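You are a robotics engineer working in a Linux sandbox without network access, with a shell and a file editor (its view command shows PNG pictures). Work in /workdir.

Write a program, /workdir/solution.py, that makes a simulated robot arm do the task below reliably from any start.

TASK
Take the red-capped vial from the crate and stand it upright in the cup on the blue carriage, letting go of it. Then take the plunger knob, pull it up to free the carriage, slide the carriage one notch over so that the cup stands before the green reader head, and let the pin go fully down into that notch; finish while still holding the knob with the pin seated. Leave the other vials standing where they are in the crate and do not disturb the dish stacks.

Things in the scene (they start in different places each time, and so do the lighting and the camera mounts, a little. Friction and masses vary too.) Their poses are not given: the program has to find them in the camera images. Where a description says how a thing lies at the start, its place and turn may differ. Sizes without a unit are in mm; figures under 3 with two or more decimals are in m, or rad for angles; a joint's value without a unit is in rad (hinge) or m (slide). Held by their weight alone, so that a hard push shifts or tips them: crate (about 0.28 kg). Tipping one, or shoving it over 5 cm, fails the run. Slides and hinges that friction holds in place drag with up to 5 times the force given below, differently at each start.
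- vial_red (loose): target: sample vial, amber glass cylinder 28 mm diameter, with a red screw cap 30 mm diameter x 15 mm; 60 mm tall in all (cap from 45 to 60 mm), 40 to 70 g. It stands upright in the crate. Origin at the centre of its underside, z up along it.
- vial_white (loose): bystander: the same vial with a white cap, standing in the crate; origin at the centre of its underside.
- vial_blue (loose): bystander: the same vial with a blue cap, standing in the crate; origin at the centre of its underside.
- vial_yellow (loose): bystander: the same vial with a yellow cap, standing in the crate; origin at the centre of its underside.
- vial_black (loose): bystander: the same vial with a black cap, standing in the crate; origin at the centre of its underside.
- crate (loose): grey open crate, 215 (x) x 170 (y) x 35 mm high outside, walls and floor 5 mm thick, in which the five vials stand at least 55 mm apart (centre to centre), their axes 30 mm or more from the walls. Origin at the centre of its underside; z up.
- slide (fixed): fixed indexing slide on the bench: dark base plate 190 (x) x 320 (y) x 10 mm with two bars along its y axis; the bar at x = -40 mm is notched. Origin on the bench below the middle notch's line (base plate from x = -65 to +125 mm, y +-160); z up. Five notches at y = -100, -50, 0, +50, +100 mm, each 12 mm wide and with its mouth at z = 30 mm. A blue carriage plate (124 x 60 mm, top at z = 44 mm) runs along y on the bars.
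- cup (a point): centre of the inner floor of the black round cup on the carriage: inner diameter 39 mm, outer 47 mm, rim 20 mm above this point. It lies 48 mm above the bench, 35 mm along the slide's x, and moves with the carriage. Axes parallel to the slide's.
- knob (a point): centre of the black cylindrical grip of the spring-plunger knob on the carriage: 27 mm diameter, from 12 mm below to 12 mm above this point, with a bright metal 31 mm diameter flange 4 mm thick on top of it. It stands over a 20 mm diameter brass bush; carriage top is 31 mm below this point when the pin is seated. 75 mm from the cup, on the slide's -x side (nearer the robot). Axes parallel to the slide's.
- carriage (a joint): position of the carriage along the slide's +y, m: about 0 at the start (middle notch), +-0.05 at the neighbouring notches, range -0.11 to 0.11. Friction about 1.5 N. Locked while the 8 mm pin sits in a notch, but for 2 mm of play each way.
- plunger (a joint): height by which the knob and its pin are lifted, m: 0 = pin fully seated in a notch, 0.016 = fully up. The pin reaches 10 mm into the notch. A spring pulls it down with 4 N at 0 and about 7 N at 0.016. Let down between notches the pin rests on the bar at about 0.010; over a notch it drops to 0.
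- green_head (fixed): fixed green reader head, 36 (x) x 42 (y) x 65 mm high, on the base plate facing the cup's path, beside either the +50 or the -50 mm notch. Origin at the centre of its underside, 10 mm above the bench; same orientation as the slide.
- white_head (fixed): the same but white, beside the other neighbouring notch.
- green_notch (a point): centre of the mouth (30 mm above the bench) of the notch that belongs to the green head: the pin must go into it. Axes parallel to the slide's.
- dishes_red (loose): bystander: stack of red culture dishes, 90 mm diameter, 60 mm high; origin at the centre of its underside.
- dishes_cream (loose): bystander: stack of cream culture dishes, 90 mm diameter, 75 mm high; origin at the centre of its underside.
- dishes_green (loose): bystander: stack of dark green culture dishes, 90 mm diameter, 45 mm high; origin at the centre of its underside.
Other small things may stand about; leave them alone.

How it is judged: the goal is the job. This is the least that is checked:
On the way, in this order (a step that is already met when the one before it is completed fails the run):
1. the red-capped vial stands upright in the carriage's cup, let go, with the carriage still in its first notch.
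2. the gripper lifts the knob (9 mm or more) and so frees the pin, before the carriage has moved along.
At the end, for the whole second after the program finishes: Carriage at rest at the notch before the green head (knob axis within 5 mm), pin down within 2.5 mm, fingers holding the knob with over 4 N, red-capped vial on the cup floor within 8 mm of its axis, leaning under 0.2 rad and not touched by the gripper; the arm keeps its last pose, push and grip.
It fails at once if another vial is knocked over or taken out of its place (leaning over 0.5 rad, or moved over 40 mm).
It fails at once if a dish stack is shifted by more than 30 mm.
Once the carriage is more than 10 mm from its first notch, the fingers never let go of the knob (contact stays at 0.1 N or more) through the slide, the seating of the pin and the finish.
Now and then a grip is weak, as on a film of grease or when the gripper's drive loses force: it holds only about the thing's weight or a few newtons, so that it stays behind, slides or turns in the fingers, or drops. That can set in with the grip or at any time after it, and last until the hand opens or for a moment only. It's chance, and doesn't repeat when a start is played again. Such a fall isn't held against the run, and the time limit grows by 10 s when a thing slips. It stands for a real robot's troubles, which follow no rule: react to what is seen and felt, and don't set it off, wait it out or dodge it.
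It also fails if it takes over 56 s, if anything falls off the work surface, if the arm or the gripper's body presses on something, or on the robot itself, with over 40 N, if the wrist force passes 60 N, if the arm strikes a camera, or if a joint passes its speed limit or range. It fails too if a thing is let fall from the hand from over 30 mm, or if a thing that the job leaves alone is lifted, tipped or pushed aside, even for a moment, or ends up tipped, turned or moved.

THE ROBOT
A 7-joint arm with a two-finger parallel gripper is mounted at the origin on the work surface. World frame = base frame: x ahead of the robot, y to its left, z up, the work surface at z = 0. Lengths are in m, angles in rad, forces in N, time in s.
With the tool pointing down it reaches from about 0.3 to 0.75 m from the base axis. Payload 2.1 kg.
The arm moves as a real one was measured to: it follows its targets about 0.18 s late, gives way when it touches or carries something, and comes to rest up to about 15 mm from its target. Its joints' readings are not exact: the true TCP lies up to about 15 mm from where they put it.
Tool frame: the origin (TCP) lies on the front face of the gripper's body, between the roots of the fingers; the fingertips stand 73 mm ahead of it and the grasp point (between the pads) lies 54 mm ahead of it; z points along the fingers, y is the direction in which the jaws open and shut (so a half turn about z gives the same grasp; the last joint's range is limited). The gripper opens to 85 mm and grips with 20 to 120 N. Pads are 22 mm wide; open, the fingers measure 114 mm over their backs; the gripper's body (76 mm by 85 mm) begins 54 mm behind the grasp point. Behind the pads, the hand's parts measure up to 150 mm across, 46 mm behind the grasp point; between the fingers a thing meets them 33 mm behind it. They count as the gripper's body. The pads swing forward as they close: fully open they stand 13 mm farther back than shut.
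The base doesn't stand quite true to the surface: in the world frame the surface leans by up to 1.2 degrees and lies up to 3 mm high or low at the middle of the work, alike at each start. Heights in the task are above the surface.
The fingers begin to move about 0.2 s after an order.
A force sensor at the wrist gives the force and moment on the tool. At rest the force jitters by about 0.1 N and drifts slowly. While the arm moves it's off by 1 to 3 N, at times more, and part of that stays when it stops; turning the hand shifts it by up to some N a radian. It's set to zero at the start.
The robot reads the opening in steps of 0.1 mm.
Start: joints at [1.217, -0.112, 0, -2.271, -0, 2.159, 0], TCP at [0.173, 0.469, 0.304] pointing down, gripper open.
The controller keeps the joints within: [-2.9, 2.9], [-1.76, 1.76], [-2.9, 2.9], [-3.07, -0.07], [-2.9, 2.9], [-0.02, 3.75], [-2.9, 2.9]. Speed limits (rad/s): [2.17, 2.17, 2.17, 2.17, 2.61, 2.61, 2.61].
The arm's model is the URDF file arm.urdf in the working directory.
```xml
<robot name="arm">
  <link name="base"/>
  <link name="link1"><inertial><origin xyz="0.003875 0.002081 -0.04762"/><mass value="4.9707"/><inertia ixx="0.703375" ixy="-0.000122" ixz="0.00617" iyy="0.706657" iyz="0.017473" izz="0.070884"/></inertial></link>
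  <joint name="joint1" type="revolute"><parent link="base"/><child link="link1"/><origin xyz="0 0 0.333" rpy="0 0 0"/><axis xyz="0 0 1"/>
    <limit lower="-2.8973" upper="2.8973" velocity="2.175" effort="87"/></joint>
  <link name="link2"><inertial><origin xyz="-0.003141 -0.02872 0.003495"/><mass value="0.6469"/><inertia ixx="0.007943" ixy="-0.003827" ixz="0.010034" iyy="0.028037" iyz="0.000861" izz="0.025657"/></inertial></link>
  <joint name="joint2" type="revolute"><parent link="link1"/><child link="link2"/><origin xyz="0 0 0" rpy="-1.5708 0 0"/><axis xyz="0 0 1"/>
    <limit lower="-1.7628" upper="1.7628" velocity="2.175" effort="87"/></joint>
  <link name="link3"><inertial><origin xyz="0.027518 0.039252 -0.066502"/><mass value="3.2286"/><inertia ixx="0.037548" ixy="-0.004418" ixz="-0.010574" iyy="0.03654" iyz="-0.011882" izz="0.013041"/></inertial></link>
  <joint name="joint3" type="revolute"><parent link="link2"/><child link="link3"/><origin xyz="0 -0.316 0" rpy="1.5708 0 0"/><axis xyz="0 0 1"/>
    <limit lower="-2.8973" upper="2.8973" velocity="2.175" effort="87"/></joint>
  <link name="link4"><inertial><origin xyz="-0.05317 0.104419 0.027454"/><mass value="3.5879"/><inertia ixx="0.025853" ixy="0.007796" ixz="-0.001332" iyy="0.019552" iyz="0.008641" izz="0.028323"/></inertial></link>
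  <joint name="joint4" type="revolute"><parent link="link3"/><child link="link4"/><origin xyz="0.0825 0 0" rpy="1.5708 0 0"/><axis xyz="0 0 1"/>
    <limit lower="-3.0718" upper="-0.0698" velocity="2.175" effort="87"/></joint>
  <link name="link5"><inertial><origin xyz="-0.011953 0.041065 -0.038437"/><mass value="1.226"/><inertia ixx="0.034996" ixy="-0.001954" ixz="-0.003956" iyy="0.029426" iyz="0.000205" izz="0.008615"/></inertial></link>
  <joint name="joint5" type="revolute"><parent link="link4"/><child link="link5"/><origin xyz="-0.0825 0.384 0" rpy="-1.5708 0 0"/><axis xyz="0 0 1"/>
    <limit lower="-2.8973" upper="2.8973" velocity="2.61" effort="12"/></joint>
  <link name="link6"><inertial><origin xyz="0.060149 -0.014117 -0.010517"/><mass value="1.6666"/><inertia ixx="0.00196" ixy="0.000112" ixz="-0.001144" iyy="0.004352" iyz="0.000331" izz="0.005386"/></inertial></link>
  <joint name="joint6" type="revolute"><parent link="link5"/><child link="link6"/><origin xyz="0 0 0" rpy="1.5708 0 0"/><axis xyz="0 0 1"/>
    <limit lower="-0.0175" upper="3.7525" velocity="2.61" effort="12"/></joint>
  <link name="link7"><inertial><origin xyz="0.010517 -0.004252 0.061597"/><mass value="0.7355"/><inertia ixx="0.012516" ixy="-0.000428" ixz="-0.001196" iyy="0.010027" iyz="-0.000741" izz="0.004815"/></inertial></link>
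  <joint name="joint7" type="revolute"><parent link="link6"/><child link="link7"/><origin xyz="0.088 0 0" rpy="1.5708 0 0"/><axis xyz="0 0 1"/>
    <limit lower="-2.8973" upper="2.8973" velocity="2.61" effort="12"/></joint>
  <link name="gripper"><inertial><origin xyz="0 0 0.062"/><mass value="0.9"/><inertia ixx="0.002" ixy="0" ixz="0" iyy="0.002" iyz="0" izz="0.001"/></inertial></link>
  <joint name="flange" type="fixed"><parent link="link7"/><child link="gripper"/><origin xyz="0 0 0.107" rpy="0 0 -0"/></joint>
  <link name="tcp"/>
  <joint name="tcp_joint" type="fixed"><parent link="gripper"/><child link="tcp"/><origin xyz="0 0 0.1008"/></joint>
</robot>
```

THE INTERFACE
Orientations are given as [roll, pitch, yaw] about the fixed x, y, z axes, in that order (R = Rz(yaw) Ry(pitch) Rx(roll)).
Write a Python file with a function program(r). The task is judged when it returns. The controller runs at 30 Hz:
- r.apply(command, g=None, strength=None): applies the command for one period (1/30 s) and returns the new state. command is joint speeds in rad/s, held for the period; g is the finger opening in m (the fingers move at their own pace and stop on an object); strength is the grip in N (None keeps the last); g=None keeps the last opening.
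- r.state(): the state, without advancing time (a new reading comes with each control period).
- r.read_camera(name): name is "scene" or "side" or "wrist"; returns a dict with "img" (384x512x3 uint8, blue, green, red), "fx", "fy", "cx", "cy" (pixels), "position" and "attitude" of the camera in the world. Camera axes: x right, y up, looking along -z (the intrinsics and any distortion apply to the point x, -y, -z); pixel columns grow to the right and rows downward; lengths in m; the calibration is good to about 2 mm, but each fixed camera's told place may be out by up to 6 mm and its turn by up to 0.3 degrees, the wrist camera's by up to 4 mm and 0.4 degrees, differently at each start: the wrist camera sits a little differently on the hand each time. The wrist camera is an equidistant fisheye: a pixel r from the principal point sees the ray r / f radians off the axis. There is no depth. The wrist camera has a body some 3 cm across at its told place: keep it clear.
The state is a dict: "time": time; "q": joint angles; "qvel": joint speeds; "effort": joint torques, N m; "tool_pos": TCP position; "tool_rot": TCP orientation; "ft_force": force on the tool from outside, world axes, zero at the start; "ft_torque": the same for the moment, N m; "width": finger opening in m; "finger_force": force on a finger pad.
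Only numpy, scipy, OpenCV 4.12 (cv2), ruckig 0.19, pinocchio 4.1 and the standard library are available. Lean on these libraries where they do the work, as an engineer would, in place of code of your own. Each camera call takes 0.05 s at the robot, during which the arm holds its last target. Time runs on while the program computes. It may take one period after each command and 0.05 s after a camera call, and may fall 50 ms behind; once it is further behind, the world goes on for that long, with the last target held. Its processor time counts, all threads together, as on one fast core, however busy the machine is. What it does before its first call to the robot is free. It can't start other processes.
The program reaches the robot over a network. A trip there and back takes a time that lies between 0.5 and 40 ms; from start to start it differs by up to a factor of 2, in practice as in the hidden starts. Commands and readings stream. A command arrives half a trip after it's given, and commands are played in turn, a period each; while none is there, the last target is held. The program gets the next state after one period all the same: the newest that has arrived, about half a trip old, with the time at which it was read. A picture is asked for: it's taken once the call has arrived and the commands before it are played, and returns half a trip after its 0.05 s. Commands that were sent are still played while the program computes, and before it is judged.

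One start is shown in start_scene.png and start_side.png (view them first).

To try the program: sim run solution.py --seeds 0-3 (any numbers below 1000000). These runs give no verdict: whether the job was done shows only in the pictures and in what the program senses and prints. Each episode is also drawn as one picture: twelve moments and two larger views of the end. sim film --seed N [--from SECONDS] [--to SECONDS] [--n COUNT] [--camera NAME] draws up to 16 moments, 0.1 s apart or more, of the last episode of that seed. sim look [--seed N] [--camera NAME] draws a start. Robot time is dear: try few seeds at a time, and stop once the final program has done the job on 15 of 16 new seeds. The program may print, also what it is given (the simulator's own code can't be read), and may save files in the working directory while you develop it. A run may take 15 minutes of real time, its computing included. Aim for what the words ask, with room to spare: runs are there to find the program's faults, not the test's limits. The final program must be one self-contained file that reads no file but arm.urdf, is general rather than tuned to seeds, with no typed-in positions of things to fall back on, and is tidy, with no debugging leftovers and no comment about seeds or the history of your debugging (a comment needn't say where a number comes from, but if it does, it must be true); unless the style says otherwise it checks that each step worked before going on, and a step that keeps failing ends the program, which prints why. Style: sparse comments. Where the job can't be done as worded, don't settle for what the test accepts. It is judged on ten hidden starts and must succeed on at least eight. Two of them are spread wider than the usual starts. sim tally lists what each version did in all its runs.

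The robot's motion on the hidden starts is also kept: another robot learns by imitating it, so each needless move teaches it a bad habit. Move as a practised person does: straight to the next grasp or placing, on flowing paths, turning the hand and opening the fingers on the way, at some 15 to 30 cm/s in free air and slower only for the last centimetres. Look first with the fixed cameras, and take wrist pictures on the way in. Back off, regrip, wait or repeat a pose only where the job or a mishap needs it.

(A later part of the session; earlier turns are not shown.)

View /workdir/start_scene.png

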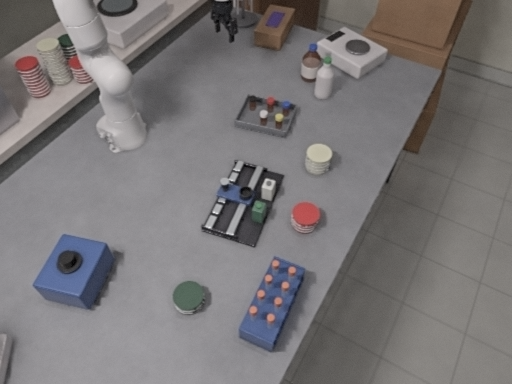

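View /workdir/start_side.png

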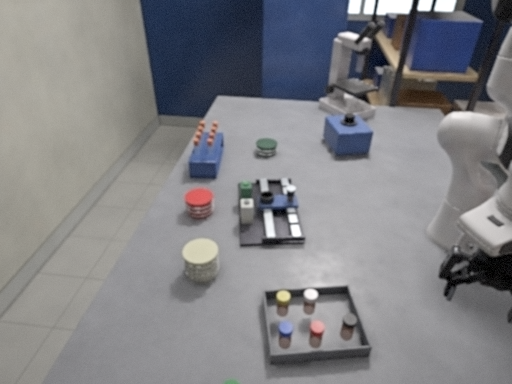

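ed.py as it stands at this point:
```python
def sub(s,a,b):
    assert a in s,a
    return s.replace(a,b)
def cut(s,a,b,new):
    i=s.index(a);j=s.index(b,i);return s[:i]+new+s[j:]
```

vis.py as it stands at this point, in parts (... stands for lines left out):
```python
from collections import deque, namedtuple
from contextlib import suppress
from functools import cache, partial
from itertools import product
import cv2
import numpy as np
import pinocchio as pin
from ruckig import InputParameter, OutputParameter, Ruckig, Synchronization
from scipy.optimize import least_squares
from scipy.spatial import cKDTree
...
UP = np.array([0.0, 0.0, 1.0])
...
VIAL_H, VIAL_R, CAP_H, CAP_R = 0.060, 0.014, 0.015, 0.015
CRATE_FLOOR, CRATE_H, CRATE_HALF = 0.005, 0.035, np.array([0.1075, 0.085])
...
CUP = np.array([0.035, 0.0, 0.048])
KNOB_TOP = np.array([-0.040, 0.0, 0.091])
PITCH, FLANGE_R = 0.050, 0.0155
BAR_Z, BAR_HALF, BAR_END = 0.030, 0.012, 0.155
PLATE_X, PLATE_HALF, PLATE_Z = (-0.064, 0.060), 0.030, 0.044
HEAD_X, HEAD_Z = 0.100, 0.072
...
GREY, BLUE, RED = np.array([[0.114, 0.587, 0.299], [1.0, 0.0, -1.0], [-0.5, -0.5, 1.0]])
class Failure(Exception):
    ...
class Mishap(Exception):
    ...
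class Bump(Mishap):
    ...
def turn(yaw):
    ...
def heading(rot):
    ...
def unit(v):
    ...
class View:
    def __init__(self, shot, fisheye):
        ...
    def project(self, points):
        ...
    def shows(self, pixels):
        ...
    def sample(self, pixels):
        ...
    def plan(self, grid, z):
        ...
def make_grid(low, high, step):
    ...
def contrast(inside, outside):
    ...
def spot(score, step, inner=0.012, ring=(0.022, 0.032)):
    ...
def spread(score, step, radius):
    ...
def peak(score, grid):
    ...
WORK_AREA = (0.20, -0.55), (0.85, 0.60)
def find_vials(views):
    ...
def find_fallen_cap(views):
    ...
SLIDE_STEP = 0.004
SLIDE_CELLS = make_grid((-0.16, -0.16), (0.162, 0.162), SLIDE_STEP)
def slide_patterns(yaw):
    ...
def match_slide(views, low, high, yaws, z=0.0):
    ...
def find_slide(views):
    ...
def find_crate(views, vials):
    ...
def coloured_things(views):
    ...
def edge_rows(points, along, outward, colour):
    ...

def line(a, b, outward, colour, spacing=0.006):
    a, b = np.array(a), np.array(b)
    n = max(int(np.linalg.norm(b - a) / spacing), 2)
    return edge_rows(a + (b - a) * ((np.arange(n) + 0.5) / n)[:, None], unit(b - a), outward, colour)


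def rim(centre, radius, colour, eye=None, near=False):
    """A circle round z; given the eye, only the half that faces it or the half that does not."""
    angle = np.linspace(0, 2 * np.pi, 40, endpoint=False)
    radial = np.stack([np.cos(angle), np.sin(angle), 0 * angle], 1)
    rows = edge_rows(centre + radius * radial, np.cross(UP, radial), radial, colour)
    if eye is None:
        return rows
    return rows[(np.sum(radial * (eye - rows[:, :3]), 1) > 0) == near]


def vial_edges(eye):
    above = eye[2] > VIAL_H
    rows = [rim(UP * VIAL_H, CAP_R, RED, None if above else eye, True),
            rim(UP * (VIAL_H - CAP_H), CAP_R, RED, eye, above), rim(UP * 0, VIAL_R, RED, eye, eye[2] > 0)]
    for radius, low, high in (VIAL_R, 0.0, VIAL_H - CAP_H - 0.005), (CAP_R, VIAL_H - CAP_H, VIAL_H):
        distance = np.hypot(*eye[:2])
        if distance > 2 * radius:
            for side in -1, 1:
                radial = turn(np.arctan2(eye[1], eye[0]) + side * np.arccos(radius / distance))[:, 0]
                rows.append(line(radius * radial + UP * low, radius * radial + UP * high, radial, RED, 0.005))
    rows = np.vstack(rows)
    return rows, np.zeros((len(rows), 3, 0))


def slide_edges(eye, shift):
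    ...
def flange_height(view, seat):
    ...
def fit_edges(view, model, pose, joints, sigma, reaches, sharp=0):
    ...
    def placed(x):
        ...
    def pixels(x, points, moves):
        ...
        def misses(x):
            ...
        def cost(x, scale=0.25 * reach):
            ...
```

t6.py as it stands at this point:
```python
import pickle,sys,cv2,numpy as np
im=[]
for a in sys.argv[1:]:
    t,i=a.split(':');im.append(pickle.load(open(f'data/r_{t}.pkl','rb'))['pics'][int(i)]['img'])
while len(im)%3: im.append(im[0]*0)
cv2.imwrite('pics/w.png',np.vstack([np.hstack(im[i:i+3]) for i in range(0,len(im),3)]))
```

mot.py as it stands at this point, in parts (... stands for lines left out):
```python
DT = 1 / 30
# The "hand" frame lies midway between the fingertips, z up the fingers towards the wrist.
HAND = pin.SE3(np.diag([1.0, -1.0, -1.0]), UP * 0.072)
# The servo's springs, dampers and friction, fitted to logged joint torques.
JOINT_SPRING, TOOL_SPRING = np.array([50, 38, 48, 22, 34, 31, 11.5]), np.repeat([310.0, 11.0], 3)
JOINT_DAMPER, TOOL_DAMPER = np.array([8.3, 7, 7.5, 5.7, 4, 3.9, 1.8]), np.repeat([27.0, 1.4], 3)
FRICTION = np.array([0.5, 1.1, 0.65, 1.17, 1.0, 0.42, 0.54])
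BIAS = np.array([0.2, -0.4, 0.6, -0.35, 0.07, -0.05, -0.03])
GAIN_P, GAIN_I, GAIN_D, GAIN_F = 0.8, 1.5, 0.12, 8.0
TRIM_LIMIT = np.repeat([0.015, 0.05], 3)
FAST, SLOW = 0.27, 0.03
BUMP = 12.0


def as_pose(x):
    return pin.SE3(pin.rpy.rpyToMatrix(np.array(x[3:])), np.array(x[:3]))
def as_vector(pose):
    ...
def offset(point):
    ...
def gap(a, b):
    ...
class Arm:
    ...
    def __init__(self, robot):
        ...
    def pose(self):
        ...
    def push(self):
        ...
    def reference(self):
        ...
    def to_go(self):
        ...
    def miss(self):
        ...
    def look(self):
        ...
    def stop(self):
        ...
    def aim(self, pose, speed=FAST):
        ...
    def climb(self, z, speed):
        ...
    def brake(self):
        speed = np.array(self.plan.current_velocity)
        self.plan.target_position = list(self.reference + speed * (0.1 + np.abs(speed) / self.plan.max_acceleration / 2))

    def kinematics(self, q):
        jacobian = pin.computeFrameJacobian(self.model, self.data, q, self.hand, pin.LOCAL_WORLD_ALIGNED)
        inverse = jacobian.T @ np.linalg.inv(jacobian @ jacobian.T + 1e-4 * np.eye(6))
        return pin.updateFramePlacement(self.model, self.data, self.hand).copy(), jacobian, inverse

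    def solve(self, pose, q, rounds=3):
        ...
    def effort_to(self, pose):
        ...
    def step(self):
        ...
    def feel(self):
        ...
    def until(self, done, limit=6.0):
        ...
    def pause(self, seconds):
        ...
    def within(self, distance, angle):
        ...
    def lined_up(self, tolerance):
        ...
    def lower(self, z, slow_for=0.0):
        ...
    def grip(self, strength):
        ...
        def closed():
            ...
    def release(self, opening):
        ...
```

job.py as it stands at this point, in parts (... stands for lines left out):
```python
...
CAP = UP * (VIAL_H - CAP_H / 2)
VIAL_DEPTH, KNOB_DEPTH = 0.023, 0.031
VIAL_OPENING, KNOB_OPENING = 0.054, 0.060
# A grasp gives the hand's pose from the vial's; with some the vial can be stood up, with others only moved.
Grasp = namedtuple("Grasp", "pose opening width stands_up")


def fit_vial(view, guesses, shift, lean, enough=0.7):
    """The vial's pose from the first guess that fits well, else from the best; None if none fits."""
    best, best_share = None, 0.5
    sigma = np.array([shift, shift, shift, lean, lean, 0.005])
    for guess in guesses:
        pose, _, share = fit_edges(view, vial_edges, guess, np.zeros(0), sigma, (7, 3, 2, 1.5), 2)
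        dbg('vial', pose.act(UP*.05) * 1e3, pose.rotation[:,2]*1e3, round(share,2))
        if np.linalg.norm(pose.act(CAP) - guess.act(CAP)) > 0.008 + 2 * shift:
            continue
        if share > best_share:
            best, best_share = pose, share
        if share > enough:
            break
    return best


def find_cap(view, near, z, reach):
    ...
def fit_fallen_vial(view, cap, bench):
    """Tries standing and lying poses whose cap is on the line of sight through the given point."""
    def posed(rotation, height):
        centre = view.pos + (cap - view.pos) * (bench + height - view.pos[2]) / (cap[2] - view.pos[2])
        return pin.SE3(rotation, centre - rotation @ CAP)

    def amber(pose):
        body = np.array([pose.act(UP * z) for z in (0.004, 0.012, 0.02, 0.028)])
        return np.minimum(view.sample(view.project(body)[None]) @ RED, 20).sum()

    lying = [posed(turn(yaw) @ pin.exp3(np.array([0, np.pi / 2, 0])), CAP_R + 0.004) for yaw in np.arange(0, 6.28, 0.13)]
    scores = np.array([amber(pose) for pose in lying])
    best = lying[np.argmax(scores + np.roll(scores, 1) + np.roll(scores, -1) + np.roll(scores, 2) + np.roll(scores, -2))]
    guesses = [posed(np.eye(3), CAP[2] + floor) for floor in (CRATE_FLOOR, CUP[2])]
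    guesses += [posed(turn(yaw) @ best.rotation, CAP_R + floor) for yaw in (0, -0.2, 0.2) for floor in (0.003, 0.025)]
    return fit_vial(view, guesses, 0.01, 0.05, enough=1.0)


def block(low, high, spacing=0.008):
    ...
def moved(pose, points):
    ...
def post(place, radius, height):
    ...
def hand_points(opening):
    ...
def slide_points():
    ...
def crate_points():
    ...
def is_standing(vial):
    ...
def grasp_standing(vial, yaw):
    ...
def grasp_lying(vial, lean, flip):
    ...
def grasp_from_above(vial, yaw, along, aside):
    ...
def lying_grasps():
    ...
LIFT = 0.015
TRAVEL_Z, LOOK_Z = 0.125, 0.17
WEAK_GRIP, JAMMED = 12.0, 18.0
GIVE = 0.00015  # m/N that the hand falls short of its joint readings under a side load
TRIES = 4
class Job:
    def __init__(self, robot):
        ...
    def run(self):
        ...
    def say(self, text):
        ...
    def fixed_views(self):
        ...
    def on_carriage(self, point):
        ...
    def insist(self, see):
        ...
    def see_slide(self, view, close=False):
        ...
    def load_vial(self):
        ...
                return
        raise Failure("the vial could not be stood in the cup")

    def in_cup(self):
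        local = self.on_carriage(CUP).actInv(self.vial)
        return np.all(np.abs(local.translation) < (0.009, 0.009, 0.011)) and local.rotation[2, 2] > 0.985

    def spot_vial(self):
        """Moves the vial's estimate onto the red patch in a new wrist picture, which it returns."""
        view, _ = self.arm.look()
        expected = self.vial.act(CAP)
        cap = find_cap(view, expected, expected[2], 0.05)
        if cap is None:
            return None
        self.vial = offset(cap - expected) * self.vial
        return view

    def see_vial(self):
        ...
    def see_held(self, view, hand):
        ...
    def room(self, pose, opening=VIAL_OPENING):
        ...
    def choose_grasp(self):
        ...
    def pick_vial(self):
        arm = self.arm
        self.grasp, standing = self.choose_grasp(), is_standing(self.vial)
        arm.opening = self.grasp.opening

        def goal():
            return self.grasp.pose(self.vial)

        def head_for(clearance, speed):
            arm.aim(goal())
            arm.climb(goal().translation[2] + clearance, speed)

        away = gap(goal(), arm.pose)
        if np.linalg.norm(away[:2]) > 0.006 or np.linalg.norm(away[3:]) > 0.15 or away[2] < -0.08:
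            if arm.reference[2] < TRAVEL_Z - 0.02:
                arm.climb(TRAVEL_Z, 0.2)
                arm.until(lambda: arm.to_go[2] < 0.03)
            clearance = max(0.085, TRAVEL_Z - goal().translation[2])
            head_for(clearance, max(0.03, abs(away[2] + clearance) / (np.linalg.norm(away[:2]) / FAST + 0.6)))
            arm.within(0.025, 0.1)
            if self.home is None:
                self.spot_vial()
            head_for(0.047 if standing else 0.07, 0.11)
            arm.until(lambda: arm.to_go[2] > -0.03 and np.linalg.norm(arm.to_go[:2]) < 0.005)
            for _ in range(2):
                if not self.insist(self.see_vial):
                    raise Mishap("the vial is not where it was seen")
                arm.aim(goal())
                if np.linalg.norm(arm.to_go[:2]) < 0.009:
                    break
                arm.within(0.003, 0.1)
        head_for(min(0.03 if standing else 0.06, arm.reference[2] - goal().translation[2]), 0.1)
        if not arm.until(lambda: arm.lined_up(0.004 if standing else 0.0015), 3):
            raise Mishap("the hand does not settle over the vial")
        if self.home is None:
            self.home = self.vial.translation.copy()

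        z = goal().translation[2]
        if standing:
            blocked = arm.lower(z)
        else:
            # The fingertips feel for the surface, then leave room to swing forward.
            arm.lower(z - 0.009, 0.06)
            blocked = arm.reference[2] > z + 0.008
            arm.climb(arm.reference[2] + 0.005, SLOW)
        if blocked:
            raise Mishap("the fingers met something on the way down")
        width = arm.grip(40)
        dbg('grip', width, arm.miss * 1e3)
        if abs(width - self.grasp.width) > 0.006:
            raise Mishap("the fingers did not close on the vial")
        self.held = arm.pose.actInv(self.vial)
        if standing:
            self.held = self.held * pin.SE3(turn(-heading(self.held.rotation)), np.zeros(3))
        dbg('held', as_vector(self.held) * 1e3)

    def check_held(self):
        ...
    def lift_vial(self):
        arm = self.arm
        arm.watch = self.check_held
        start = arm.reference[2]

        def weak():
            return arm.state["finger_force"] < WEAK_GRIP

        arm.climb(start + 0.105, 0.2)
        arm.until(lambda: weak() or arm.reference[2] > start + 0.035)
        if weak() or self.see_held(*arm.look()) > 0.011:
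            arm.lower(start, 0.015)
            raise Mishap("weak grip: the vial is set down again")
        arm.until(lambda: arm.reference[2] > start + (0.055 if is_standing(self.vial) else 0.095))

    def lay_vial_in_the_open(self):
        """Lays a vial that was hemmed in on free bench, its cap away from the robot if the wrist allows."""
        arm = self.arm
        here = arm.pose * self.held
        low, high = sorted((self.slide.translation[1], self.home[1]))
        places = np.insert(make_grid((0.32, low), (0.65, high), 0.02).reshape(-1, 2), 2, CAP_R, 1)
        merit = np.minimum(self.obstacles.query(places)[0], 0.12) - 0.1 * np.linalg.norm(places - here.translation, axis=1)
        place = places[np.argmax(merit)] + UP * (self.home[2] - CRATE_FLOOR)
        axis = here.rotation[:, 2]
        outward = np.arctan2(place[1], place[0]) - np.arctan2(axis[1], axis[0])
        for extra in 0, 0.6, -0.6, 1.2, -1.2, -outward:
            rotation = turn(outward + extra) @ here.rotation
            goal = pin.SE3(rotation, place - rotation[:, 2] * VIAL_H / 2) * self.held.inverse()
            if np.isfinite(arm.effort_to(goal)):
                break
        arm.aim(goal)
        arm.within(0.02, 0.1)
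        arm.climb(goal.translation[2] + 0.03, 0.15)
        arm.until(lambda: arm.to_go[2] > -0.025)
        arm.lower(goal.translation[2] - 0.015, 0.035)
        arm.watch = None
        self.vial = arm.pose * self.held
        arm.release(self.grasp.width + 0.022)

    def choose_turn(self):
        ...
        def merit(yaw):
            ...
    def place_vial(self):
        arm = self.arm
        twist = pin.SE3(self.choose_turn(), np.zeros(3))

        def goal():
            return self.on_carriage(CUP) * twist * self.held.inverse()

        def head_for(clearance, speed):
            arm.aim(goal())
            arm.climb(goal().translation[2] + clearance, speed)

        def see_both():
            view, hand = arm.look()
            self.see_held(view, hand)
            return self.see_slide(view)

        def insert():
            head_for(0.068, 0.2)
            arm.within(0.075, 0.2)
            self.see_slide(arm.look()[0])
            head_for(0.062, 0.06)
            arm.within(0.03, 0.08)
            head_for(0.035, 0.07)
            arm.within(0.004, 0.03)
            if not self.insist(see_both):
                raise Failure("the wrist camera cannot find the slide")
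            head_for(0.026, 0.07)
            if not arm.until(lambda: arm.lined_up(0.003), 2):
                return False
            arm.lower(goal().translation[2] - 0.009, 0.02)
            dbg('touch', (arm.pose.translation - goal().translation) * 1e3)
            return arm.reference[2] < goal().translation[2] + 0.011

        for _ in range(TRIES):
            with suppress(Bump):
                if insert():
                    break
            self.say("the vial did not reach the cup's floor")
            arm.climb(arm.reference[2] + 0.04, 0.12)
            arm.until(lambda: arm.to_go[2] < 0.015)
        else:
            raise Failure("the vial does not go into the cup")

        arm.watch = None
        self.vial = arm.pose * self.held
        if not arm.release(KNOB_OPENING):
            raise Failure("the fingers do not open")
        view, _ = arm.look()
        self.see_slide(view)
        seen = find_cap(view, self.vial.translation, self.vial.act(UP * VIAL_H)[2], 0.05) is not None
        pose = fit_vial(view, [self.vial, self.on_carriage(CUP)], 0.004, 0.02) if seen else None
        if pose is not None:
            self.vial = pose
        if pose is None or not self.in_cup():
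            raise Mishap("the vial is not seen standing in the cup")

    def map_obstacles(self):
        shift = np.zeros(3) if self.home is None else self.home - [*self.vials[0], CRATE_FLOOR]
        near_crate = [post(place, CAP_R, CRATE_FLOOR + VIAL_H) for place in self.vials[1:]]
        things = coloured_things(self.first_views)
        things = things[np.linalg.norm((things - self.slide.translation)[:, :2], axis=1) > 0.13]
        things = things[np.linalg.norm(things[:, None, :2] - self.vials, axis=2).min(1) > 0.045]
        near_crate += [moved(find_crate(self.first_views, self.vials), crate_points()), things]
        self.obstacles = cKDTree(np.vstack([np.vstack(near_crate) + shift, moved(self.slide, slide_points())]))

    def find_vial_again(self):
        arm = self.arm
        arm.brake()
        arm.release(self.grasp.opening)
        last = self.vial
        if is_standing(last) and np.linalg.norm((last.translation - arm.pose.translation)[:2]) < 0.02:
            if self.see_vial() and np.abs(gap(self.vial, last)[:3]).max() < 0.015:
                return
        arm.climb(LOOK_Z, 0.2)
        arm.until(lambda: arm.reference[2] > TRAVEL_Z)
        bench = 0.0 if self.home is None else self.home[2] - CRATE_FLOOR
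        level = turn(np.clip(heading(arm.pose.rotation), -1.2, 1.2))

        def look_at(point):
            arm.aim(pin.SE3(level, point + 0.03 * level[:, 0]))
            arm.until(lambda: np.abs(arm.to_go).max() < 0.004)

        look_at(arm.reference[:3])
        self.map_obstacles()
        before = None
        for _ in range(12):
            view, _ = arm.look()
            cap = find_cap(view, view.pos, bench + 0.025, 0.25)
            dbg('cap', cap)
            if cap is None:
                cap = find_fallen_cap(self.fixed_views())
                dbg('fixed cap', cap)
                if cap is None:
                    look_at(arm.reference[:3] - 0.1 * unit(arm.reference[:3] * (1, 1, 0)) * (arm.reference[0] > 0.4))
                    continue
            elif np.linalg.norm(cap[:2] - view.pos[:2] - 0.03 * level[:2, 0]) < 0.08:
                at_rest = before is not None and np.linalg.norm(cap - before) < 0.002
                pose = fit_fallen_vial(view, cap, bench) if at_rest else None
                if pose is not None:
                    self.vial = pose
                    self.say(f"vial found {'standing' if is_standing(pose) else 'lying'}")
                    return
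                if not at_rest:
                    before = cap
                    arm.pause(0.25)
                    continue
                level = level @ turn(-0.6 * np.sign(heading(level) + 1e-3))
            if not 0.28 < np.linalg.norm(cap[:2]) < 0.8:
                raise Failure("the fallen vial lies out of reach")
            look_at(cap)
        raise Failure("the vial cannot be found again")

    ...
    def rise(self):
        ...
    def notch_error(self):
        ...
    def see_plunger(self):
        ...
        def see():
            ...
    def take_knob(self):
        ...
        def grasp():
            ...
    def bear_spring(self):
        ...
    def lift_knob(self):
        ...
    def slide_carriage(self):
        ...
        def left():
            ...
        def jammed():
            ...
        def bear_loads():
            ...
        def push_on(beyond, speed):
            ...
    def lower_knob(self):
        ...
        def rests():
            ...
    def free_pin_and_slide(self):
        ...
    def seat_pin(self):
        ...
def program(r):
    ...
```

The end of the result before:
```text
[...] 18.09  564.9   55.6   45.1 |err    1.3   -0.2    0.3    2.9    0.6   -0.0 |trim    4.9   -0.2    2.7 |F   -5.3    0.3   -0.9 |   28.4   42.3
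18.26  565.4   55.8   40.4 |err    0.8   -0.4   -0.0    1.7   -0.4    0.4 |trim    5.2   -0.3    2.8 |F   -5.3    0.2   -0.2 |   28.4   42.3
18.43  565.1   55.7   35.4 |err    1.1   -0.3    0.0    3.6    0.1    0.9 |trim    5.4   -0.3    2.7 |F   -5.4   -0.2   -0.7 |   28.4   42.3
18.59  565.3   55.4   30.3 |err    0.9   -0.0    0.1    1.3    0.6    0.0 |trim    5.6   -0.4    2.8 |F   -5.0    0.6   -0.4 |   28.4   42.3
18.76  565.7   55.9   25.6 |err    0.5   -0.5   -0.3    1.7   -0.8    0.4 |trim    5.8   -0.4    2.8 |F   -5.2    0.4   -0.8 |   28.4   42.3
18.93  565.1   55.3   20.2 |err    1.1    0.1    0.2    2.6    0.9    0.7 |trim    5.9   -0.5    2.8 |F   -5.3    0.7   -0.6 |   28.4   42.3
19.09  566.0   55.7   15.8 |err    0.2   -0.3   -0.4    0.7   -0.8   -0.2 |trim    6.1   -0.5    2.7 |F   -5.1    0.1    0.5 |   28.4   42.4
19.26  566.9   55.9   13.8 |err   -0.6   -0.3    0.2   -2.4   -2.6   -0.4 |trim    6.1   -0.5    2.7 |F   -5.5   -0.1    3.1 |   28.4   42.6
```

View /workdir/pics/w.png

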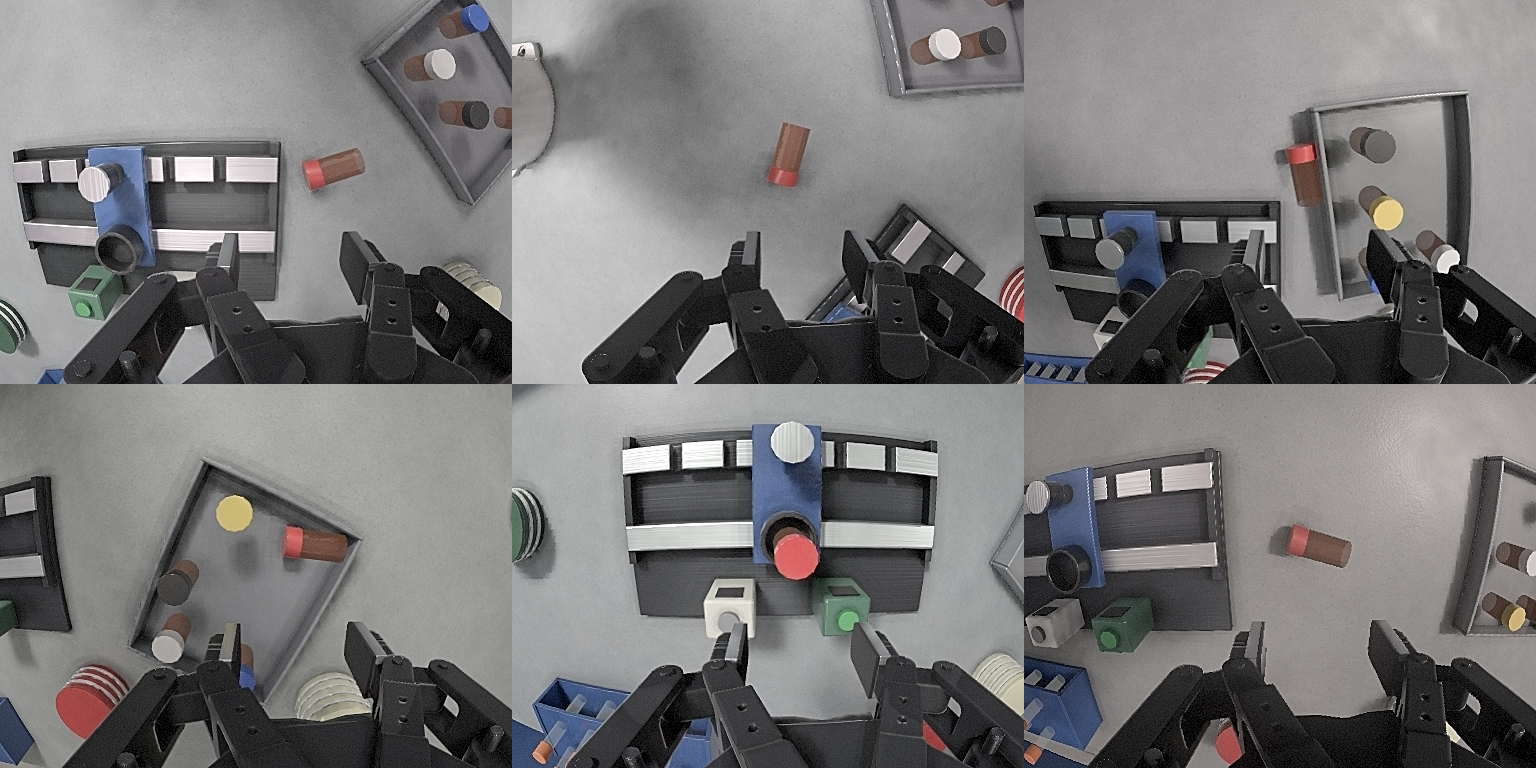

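```bash
cd /workdir; python3 - <<'E'
from ed import *
s=open('vis.py').read()
s=sub(s,"def rim(centre, radius, colour, eye=None, near=False):","def rim(centre, radius, colour, eye=None, near=False, end=0):")
s=sub(s,"np.cross(UP, radial), radial, colour)","np.cross(UP, radial), radial + end * UP, colour)")
s=cut(s,"    rows = [rim(UP * VIAL_H","    for radius, low",'''    rows = [rim(UP * VIAL_H, CAP_R, RED, eye, True, -1 if above else 1),
            rim(UP * (VIAL_H - CAP_H), CAP_R, RED, eye, True, -1), rim(UP * 0, VIAL_R, RED, eye, eye[2] > 0, -1)]
    if above:
        rows.append(rim(UP * VIAL_H, CAP_R, RED, eye, False, 1))
''')
s=sub(s,"radial, RED, 0.005))","radial, RED, 0.003))")
open('vis.py','w').write(s)
E
cat > t7.py <<'E'
exec(open('vis.py').read()+open('mot.py').read()+open('job.py').read())
import pickle,sys
np.set_printoptions(precision=1,suppress=True,linewidth=200)
def dbg(*a):print('  ',*a)
class R:
    def __init__(s,L):s.L=L;s.i=0;s.st=L['log'][0]
    def state(s):return s.st
    def read_camera(s,n):s.i+=1;return s.L['pics'][s.i-1]
out=[]
for a in sys.argv[1:]:
    t,i=a.split(':');L=pickle.load(open(f'data/r_{t}.pkl','rb'));r=R(L);j=Job(r);c=L['pics'][int(i)];print(a)
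    j.home=[fit_vial(View(p,True),[offset(find_cap(View(p,True),j.vial.act(CAP),.055,.05)-CAP)],.01,.015) for p in L['pics'][4:5]][0].translation
    v=View(c,True);j.arm.state=L['log'][c['k']-1];j.arm.stop();j.view=v
    bench=j.home[2]-.005
    j.vial=fit_fallen_vial(v,find_cap(v,v.pos,bench+.025,.25),bench);j.map_obstacles()
    print(j.arm.state['q'],j.home-[*j.vials[0],.005])
    for g in lying_grasps():print('%.1f/%.1f'%(j.room(g.pose(j.vial),g.opening)*1e3,j.arm.effort_to(g.pose(j.vial))),end=' ')
    print()
    im=cv2.resize(c['img'],None,fx=2,fy=2);P=j.obstacles.data
    for u in v.project(P[P[:,2]>.025]):cv2.circle(im,tuple((u*2+.5).astype(int)),0,(0,255,255),-1)
    for u in v.project(moved(j.vial,vial_edges(j.vial.actInv(v.pos))[0][:,:3])):cv2.circle(im,tuple((u*2+.5).astype(int)),0,(0,255,0),-1)
    out.append(im[:600])
cv2.imwrite('pics/w.png',np.vstack([np.hstack(out[i:i+2]) for i in range(0,len(out),2)]))
E
python3 t7.py 2725:8 2725:-1 5126:-1 0313:-1
```

View /workdir/pics/w.png

```text
2725:8
   vial [470.2 319.4  47.8] [-14.2   3.8 999.9] 0.89
   vial [545.9  78.   10.3] [-193.5  -60.4  979.2] 0.76
   vial [536.3  71.2  54. ] [-159.5   -1.1  987.2] 0.65
   vial [546.6  74.1   7.6] [  90.8 -995.8   14.1] 0.77
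   vial [546.6  74.1   7.6] [  91.1 -995.8   13. ] 0.77
   vial [546.5  74.1   7.6] [  89.3 -995.9   14.7] 0.77
   vial [546.5  74.1   7.7] [  88.9 -995.9   14.3] 0.77
   vial [546.6  74.1   7.6] [  92.4 -995.6   13.9] 0.77
   vial [546.6  74.1   7.5] [  93.  -995.6   11.9] 0.77
[ 0.6  0.1 -0.6 -2.2  0.1  2.3  0.2] [ 0. -0. -0.]
0.8/1.1 0.8/2.9 2.3/1.0 2.3/2.7 4.1/0.9 4.1/2.5 1.4/1.1 1.4/2.9 2.8/1.0 2.8/2.7 4.4/0.9 4.4/2.5 20.0/1.1 20.0/1.8 14.8/1.1 14.8/1.9 20.0/1.1 20.0/1.8 4.2/inf 4.2/0.4 1.1/inf 1.1/0.4 4.5/inf 4.5/0.4 
2725:-1
   vial [470.2 319.4  47.8] [-14.2   3.8 999.9] 0.89
   vial [366.1  37.8  11.7] [-39.5  32.3 998.7] 0.56
   vial [361.2  40.5  38.3] [-106.9 -156.2  981.9] 0.62
   vial [366.1  33.8   5.4] [ 118.  -993.    -4.6] 0.94
   vial [366.1  33.8   5.5] [ 117.8 -993.    -3.8] 0.93
   vial [366.1  33.8   5.5] [ 116.5 -993.2   -3.2] 0.93
   vial [366.1  33.8   5.6] [ 116.5 -993.2   -2.7] 0.93
   vial [366.2  33.8   5.3] [ 119.4 -992.8   -6. ] 0.94
   vial [366.2  33.8   5.4] [ 119.5 -992.8   -5.3] 0.93
[ 0.7 -0.5 -0.7 -2.7 -0.4  2.3  1.6] [ 0. -0. -0.]
20.0/inf 20.0/inf 20.0/inf 20.0/inf 20.0/inf 20.0/inf 20.0/inf 20.0/inf 20.0/inf 20.0/inf 20.0/inf 20.0/inf 20.0/inf 20.0/inf 20.0/inf 20.0/inf 20.0/inf 20.0/inf 20.0/inf 20.0/inf 20.0/inf 20.0/inf 20.0/inf 20.0/inf 
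5126:-1
   vial [488.2 283.9  47.6] [ -9.9  18.  999.8] 0.96
   vial [489.7 146.6  35.5] [-84.   41.5 995.6] 0.67
   vial [487.4 145.5  49.8] [-47.1  20.1 998.7] 0.65
   vial [492.3 146.8   1.2] [-988.5  -79.8 -128.3] 0.77
   vial [492.3 146.8   1.4] [-988.5  -79.8 -128.8] 0.77
   vial [492.3 146.8   1.1] [-988.7  -78.6 -127.8] 0.78
   vial [492.3 146.8   1.2] [-988.5  -79.1 -128.8] 0.77
   vial [492.8 146.1  -0.9] [-986.5  -99.3 -130.4] 0.67
   vial [492.2 146.8   1.5] [-988.6  -80.6 -127.4] 0.75
[ 0.7  0.1 -0.4 -2.2  0.   2.3  0.4] [ 0.  0. -0.]
0.8/inf 0.8/inf 1.0/inf 1.0/inf 0.8/inf 0.8/inf 1.7/inf 1.7/inf 2.2/inf 2.2/inf 1.4/inf 1.4/inf 2.1/inf 2.1/0.4 1.8/inf 1.8/0.4 1.2/inf 1.2/0.4 2.1/1.8 2.1/1.1 0.8/1.8 0.8/1.1 1.0/1.8 1.0/1.1 
0313:-1
   vial [597.7 254.9  55.1] [-14.4  24.5 999.6] 0.93
   vial [574.3 270.7  18.8] [-107.8  -92.4  989.9] 0.64
   vial [570.5 269.3  48.6] [-86.9  -0.5 996.2] 0.7
   vial [575.4 271.   14.1] [-199.8 -978.8  -44.3] 0.74
   vial [575.3 270.9  14.4] [-200.1 -978.9  -41.9] 0.73
   vial [575.4 271.1  13.9] [-201.5 -978.4  -46.9] 0.72
   vial [575.4 271.   14.1] [-201.6 -978.4  -45.1] 0.71
   vial [575.3 270.9  14.5] [-199.3 -979.1  -41.1] 0.73
   vial [575.3 270.8  14.7] [-199.1 -979.2  -39.4] 0.73
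[ 0.8  0.4 -0.4 -1.8  0.2  2.2  0.4] [ 0. -0.  0.]
0.9/1.4 0.9/2.5 0.7/1.3 0.7/2.2 0.5/1.2 0.5/1.9 1.2/1.4 1.2/2.5 0.9/1.3 0.9/2.2 1.0/1.2 1.0/1.9 1.1/1.5 1.1/1.3 1.7/1.5 1.7/1.3 0.8/1.6 0.8/1.3 0.5/2.8 0.5/0.3 1.2/2.8 1.2/0.3 1.5/2.8 1.5/0.3
```

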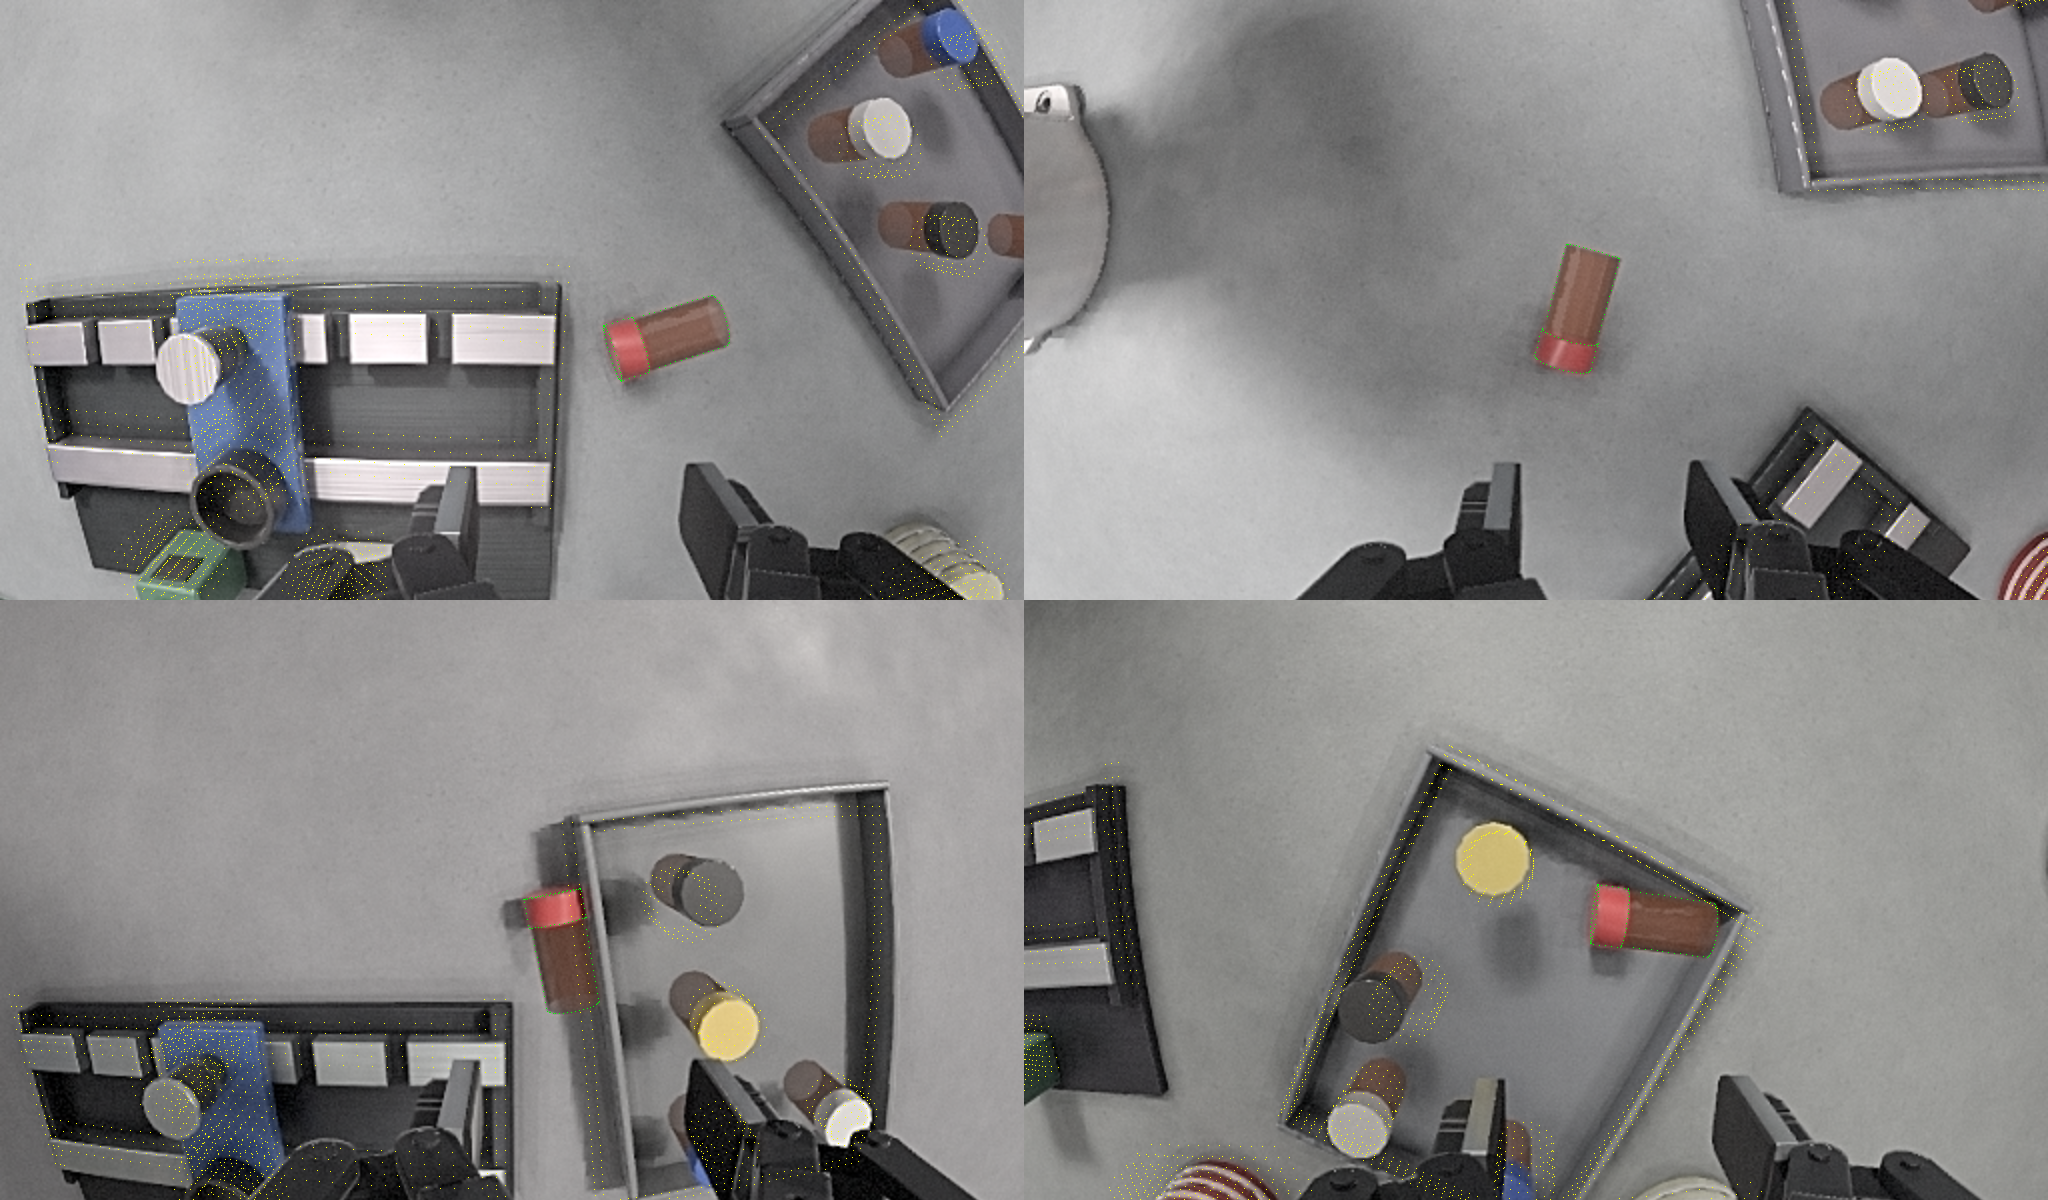

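```bash
cd /workdir; python3 - <<'E'
from ed import *
s=open('mot.py').read()
s=sub(s,"        inverse = jacobian.T @ np.linalg.inv(jacobian @ jacobian.T + 1e-4 * np.eye(6))","        eased = EASE[:, None] * jacobian.T\n        inverse = eased @ np.linalg.inv(jacobian @ eased + 1e-4 * np.eye(6))")
s=sub(s,"GAIN_P, GAIN_I","EASE = np.array([1, 1, 0.2, 1, 1, 1, 1])  # keeps the elbow from swinging out\nGAIN_P, GAIN_I") if False else s.replace("TRIM_LIMIT = np","EASE = np.array([1, 1, 0.2, 1, 1, 1, 1])  # keeps the elbow from swinging out\nTRIM_LIMIT = np",1)
s=sub(s,'''        speed = np.array(self.plan.current_velocity)
        self.plan.target_position = list(self.reference + speed * (0.1 + np.abs(speed) / self.plan.max_acceleration / 2))
''','''        speed = np.array(self.plan.current_velocity)
        if speed[2] < -0.01:
            self.stop()
        else:
            self.plan.target_position = list(self.reference + speed * (0.1 + np.abs(speed) / self.plan.max_acceleration / 2))
''')
open('mot.py','w').write(s)
s=open('job.py').read()
s=sub(s,"def fit_vial(view, guesses, shift, lean, enough=0.7):","def fit_vial(view, guesses, shift, lean, least=0.5, enough=0.7):")
s=sub(s,"best, best_share = None, 0.5","best, best_share = None, least")
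s=cut(s,"    guesses = [posed(np.eye(3)","\n\ndef block",'''    lying = [posed(turn(yaw) @ best.rotation, CAP_R + floor) for yaw in (0, -0.2, 0.2) for floor in (0.003, 0.025)]
    standing = [posed(np.eye(3), CAP[2] + floor) for floor in (CRATE_FLOOR, CUP[2])]
    # Seen from above, a standing vial fits the cap of a lying one fairly well, but not the other way round.
    pose = fit_vial(view, lying, 0.01, 0.04, least=0.62, enough=0.9)
    return fit_vial(view, standing, 0.01, 0.015, least=0.7, enough=0.9) if pose is None else pose
''')
s=cut(s,"        local = self.on_carriage(CUP).actInv(self.vial)","\n    def spot_vial",'''        off = self.on_carriage(CUP).actInv(self.vial.act(CAP)) - CAP
        return is_standing(self.vial) and np.linalg.norm(off[:2]) < 0.009 and abs(off[2]) < 0.011
''')
s=sub(s,"arm.lower(z - 0.009, 0.06)","arm.lower(z - 0.012, 0.028)")
s=sub(s,"0.004 if standing else 0.0015","0.004 if standing else 0.002")
s=sub(s,"> 0.011:\n            arm.lower(start, 0.015)","> 0.011:\n            arm.stop()\n            arm.lower(start, 0.012)")
s=sub(s,"make_grid((0.32, low), (0.65, high), 0.02)","make_grid((0.36, low), (0.65, high), 0.02)")
s=sub(s,"        self.obstacles = cKDTree(np.vstack([np.vstack(near_crate) + shift, moved(self.slide, slide_points())]))","        slide = moved(self.slide, slide_points()) + (0 if self.slide_seen else shift)\n        self.obstacles = cKDTree(np.vstack([np.vstack(near_crate) + shift, slide]))")
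s=sub(s,"                    self.vial = pose\n                    self.say(","                    self.vial = pose\n                    self.see_slide(view)\n                    self.map_obstacles()\n                    self.say(")
s=sub(s,"        look_at(arm.reference[:3])\n        self.map_obstacles()\n","        look_at(np.array(arm.plan.target_position[:3]))\n")
open('job.py','w').write(s)
E
cat >> t7.py <<'E'
a=j.arm;pose=list(lying_grasps())[0].pose(j.vial);q=a.path[-1]
np.set_printoptions(precision=2)
for x in np.linspace(a.reference,as_vector(pose),12)[1:]:
    q=a.solve(as_pose(x),q);at,J,_=a.kinematics(q);print(q,np.abs(gap(as_pose(x),at)).max(),np.linalg.norm(J,-2),a.data.oMi[5].translation[2])
E
python3 t7.py 9896:10 2725:-1
```

```text
9896:10
   vial [513.6 159.5  51.3] [ -8.2  15.4 999.8] 0.97
   vial [ 551.5 -171.1   96.1] [-874.8 -270.8  401.7] 0.44
   vial [ 551.4 -171.2   96.3] [-876.1 -264.   403.5] 0.43
   vial [ 550.7 -171.7   98.5] [-909.4  -64.4  410.9] 0.39
   vial [ 550.7 -171.8   98.6] [-909.5  -60.4  411.2] 0.39
   vial [ 552.1 -169.9   93.8] [-835.6 -423.4  350. ] 0.46
   vial [ 552.1 -170.    94. ] [-835.5 -423.3  350.3] 0.46
   vial [ 546.3 -173.1  103.9] [-39.2 -28.5 998.8] 0.76
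   vial [ 546.3 -173.1  104.2] [-41.6 -31.4 998.6] 0.79
[ 0.3  0.3 -0.7 -2.   0.2  2.2 -0.6] [ 0.  0. -0.]
20.0/2.0 20.0/1.7 20.0/1.9 20.0/1.5 20.0/2.0 20.0/1.2 20.0/2.0 20.0/1.7 20.0/1.9 20.0/1.5 20.0/2.0 20.0/1.2 14.1/2.5 14.1/0.6 20.0/2.5 20.0/0.6 3.7/2.4 3.7/0.6 6.7/2.1 6.7/1.0 3.8/2.1 3.8/1.0 7.1/2.1 7.1/0.9 
2725:-1
   vial [470.2 319.4  47.8] [-14.2   3.8 999.9] 0.89
   vial [366.1  33.8   5.4] [ 117.9 -993.    -4.3] 0.94
[ 0.7 -0.5 -0.7 -2.7 -0.4  2.3  1.6] [ 0. -0. -0.]
20.0/inf 20.0/inf 20.0/inf 20.0/inf 20.0/inf 20.0/inf 20.0/inf 20.0/inf 20.0/inf 20.0/inf 20.0/inf 20.0/inf 20.0/inf 20.0/inf 20.0/inf 20.0/inf 20.0/inf 20.0/inf 20.0/inf 20.0/inf 20.0/inf 20.0/inf 20.0/inf 20.0/inf 
[ 0.69 -0.46 -0.68 -2.74 -0.3   2.33  1.5 ] 4.597601382938521e-08 0.1506985162347727 0.4341488988529623
[ 0.69 -0.41 -0.72 -2.75 -0.18  2.38  1.4 ] 6.902012666953894e-08 0.13771681724569076 0.41833018011080225
[ 0.69 -0.35 -0.76 -2.75 -0.04  2.42  1.28] 1.0491418078739656e-07 0.12231974767325819 0.40261570833421445
[ 0.71 -0.27 -0.79 -2.74  0.12  2.44  1.14] 1.5428225563773879e-07 0.1061076213465184 0.3872779862540719
[ 0.73 -0.19 -0.83 -2.72  0.32  2.44  0.97] 2.1023056781532823e-07 0.09220651900149067 0.37239876276174233
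[ 0.74 -0.09 -0.86 -2.69  0.53  2.41  0.8 ] 3.491326278637352e-07 0.08525517766025259 0.3575823760857266
[ 0.74  0.03 -0.88 -2.66  0.73  2.34  0.62] 5.492215840730008e-07 0.08915280985167956 0.3418342186848069
[ 0.72  0.15 -0.88 -2.62  0.9   2.24  0.47] 4.2238821118534275e-07 0.10251153394572404 0.32417387352907967
[ 0.67  0.28 -0.87 -2.57  1.04  2.13  0.35] 1.7504416363611774e-07 0.12037040621731739 0.3042845677902845
[ 0.62  0.4  -0.85 -2.53  1.14  2.02  0.25] 5.96241934991415e-08 0.1391336783738376 0.28229138222395106
[ 0.57  0.52 -0.83 -2.49  1.23  1.9   0.18] 2.1678213451767347e-08 0.15702278922714916 0.25840191737928375
```

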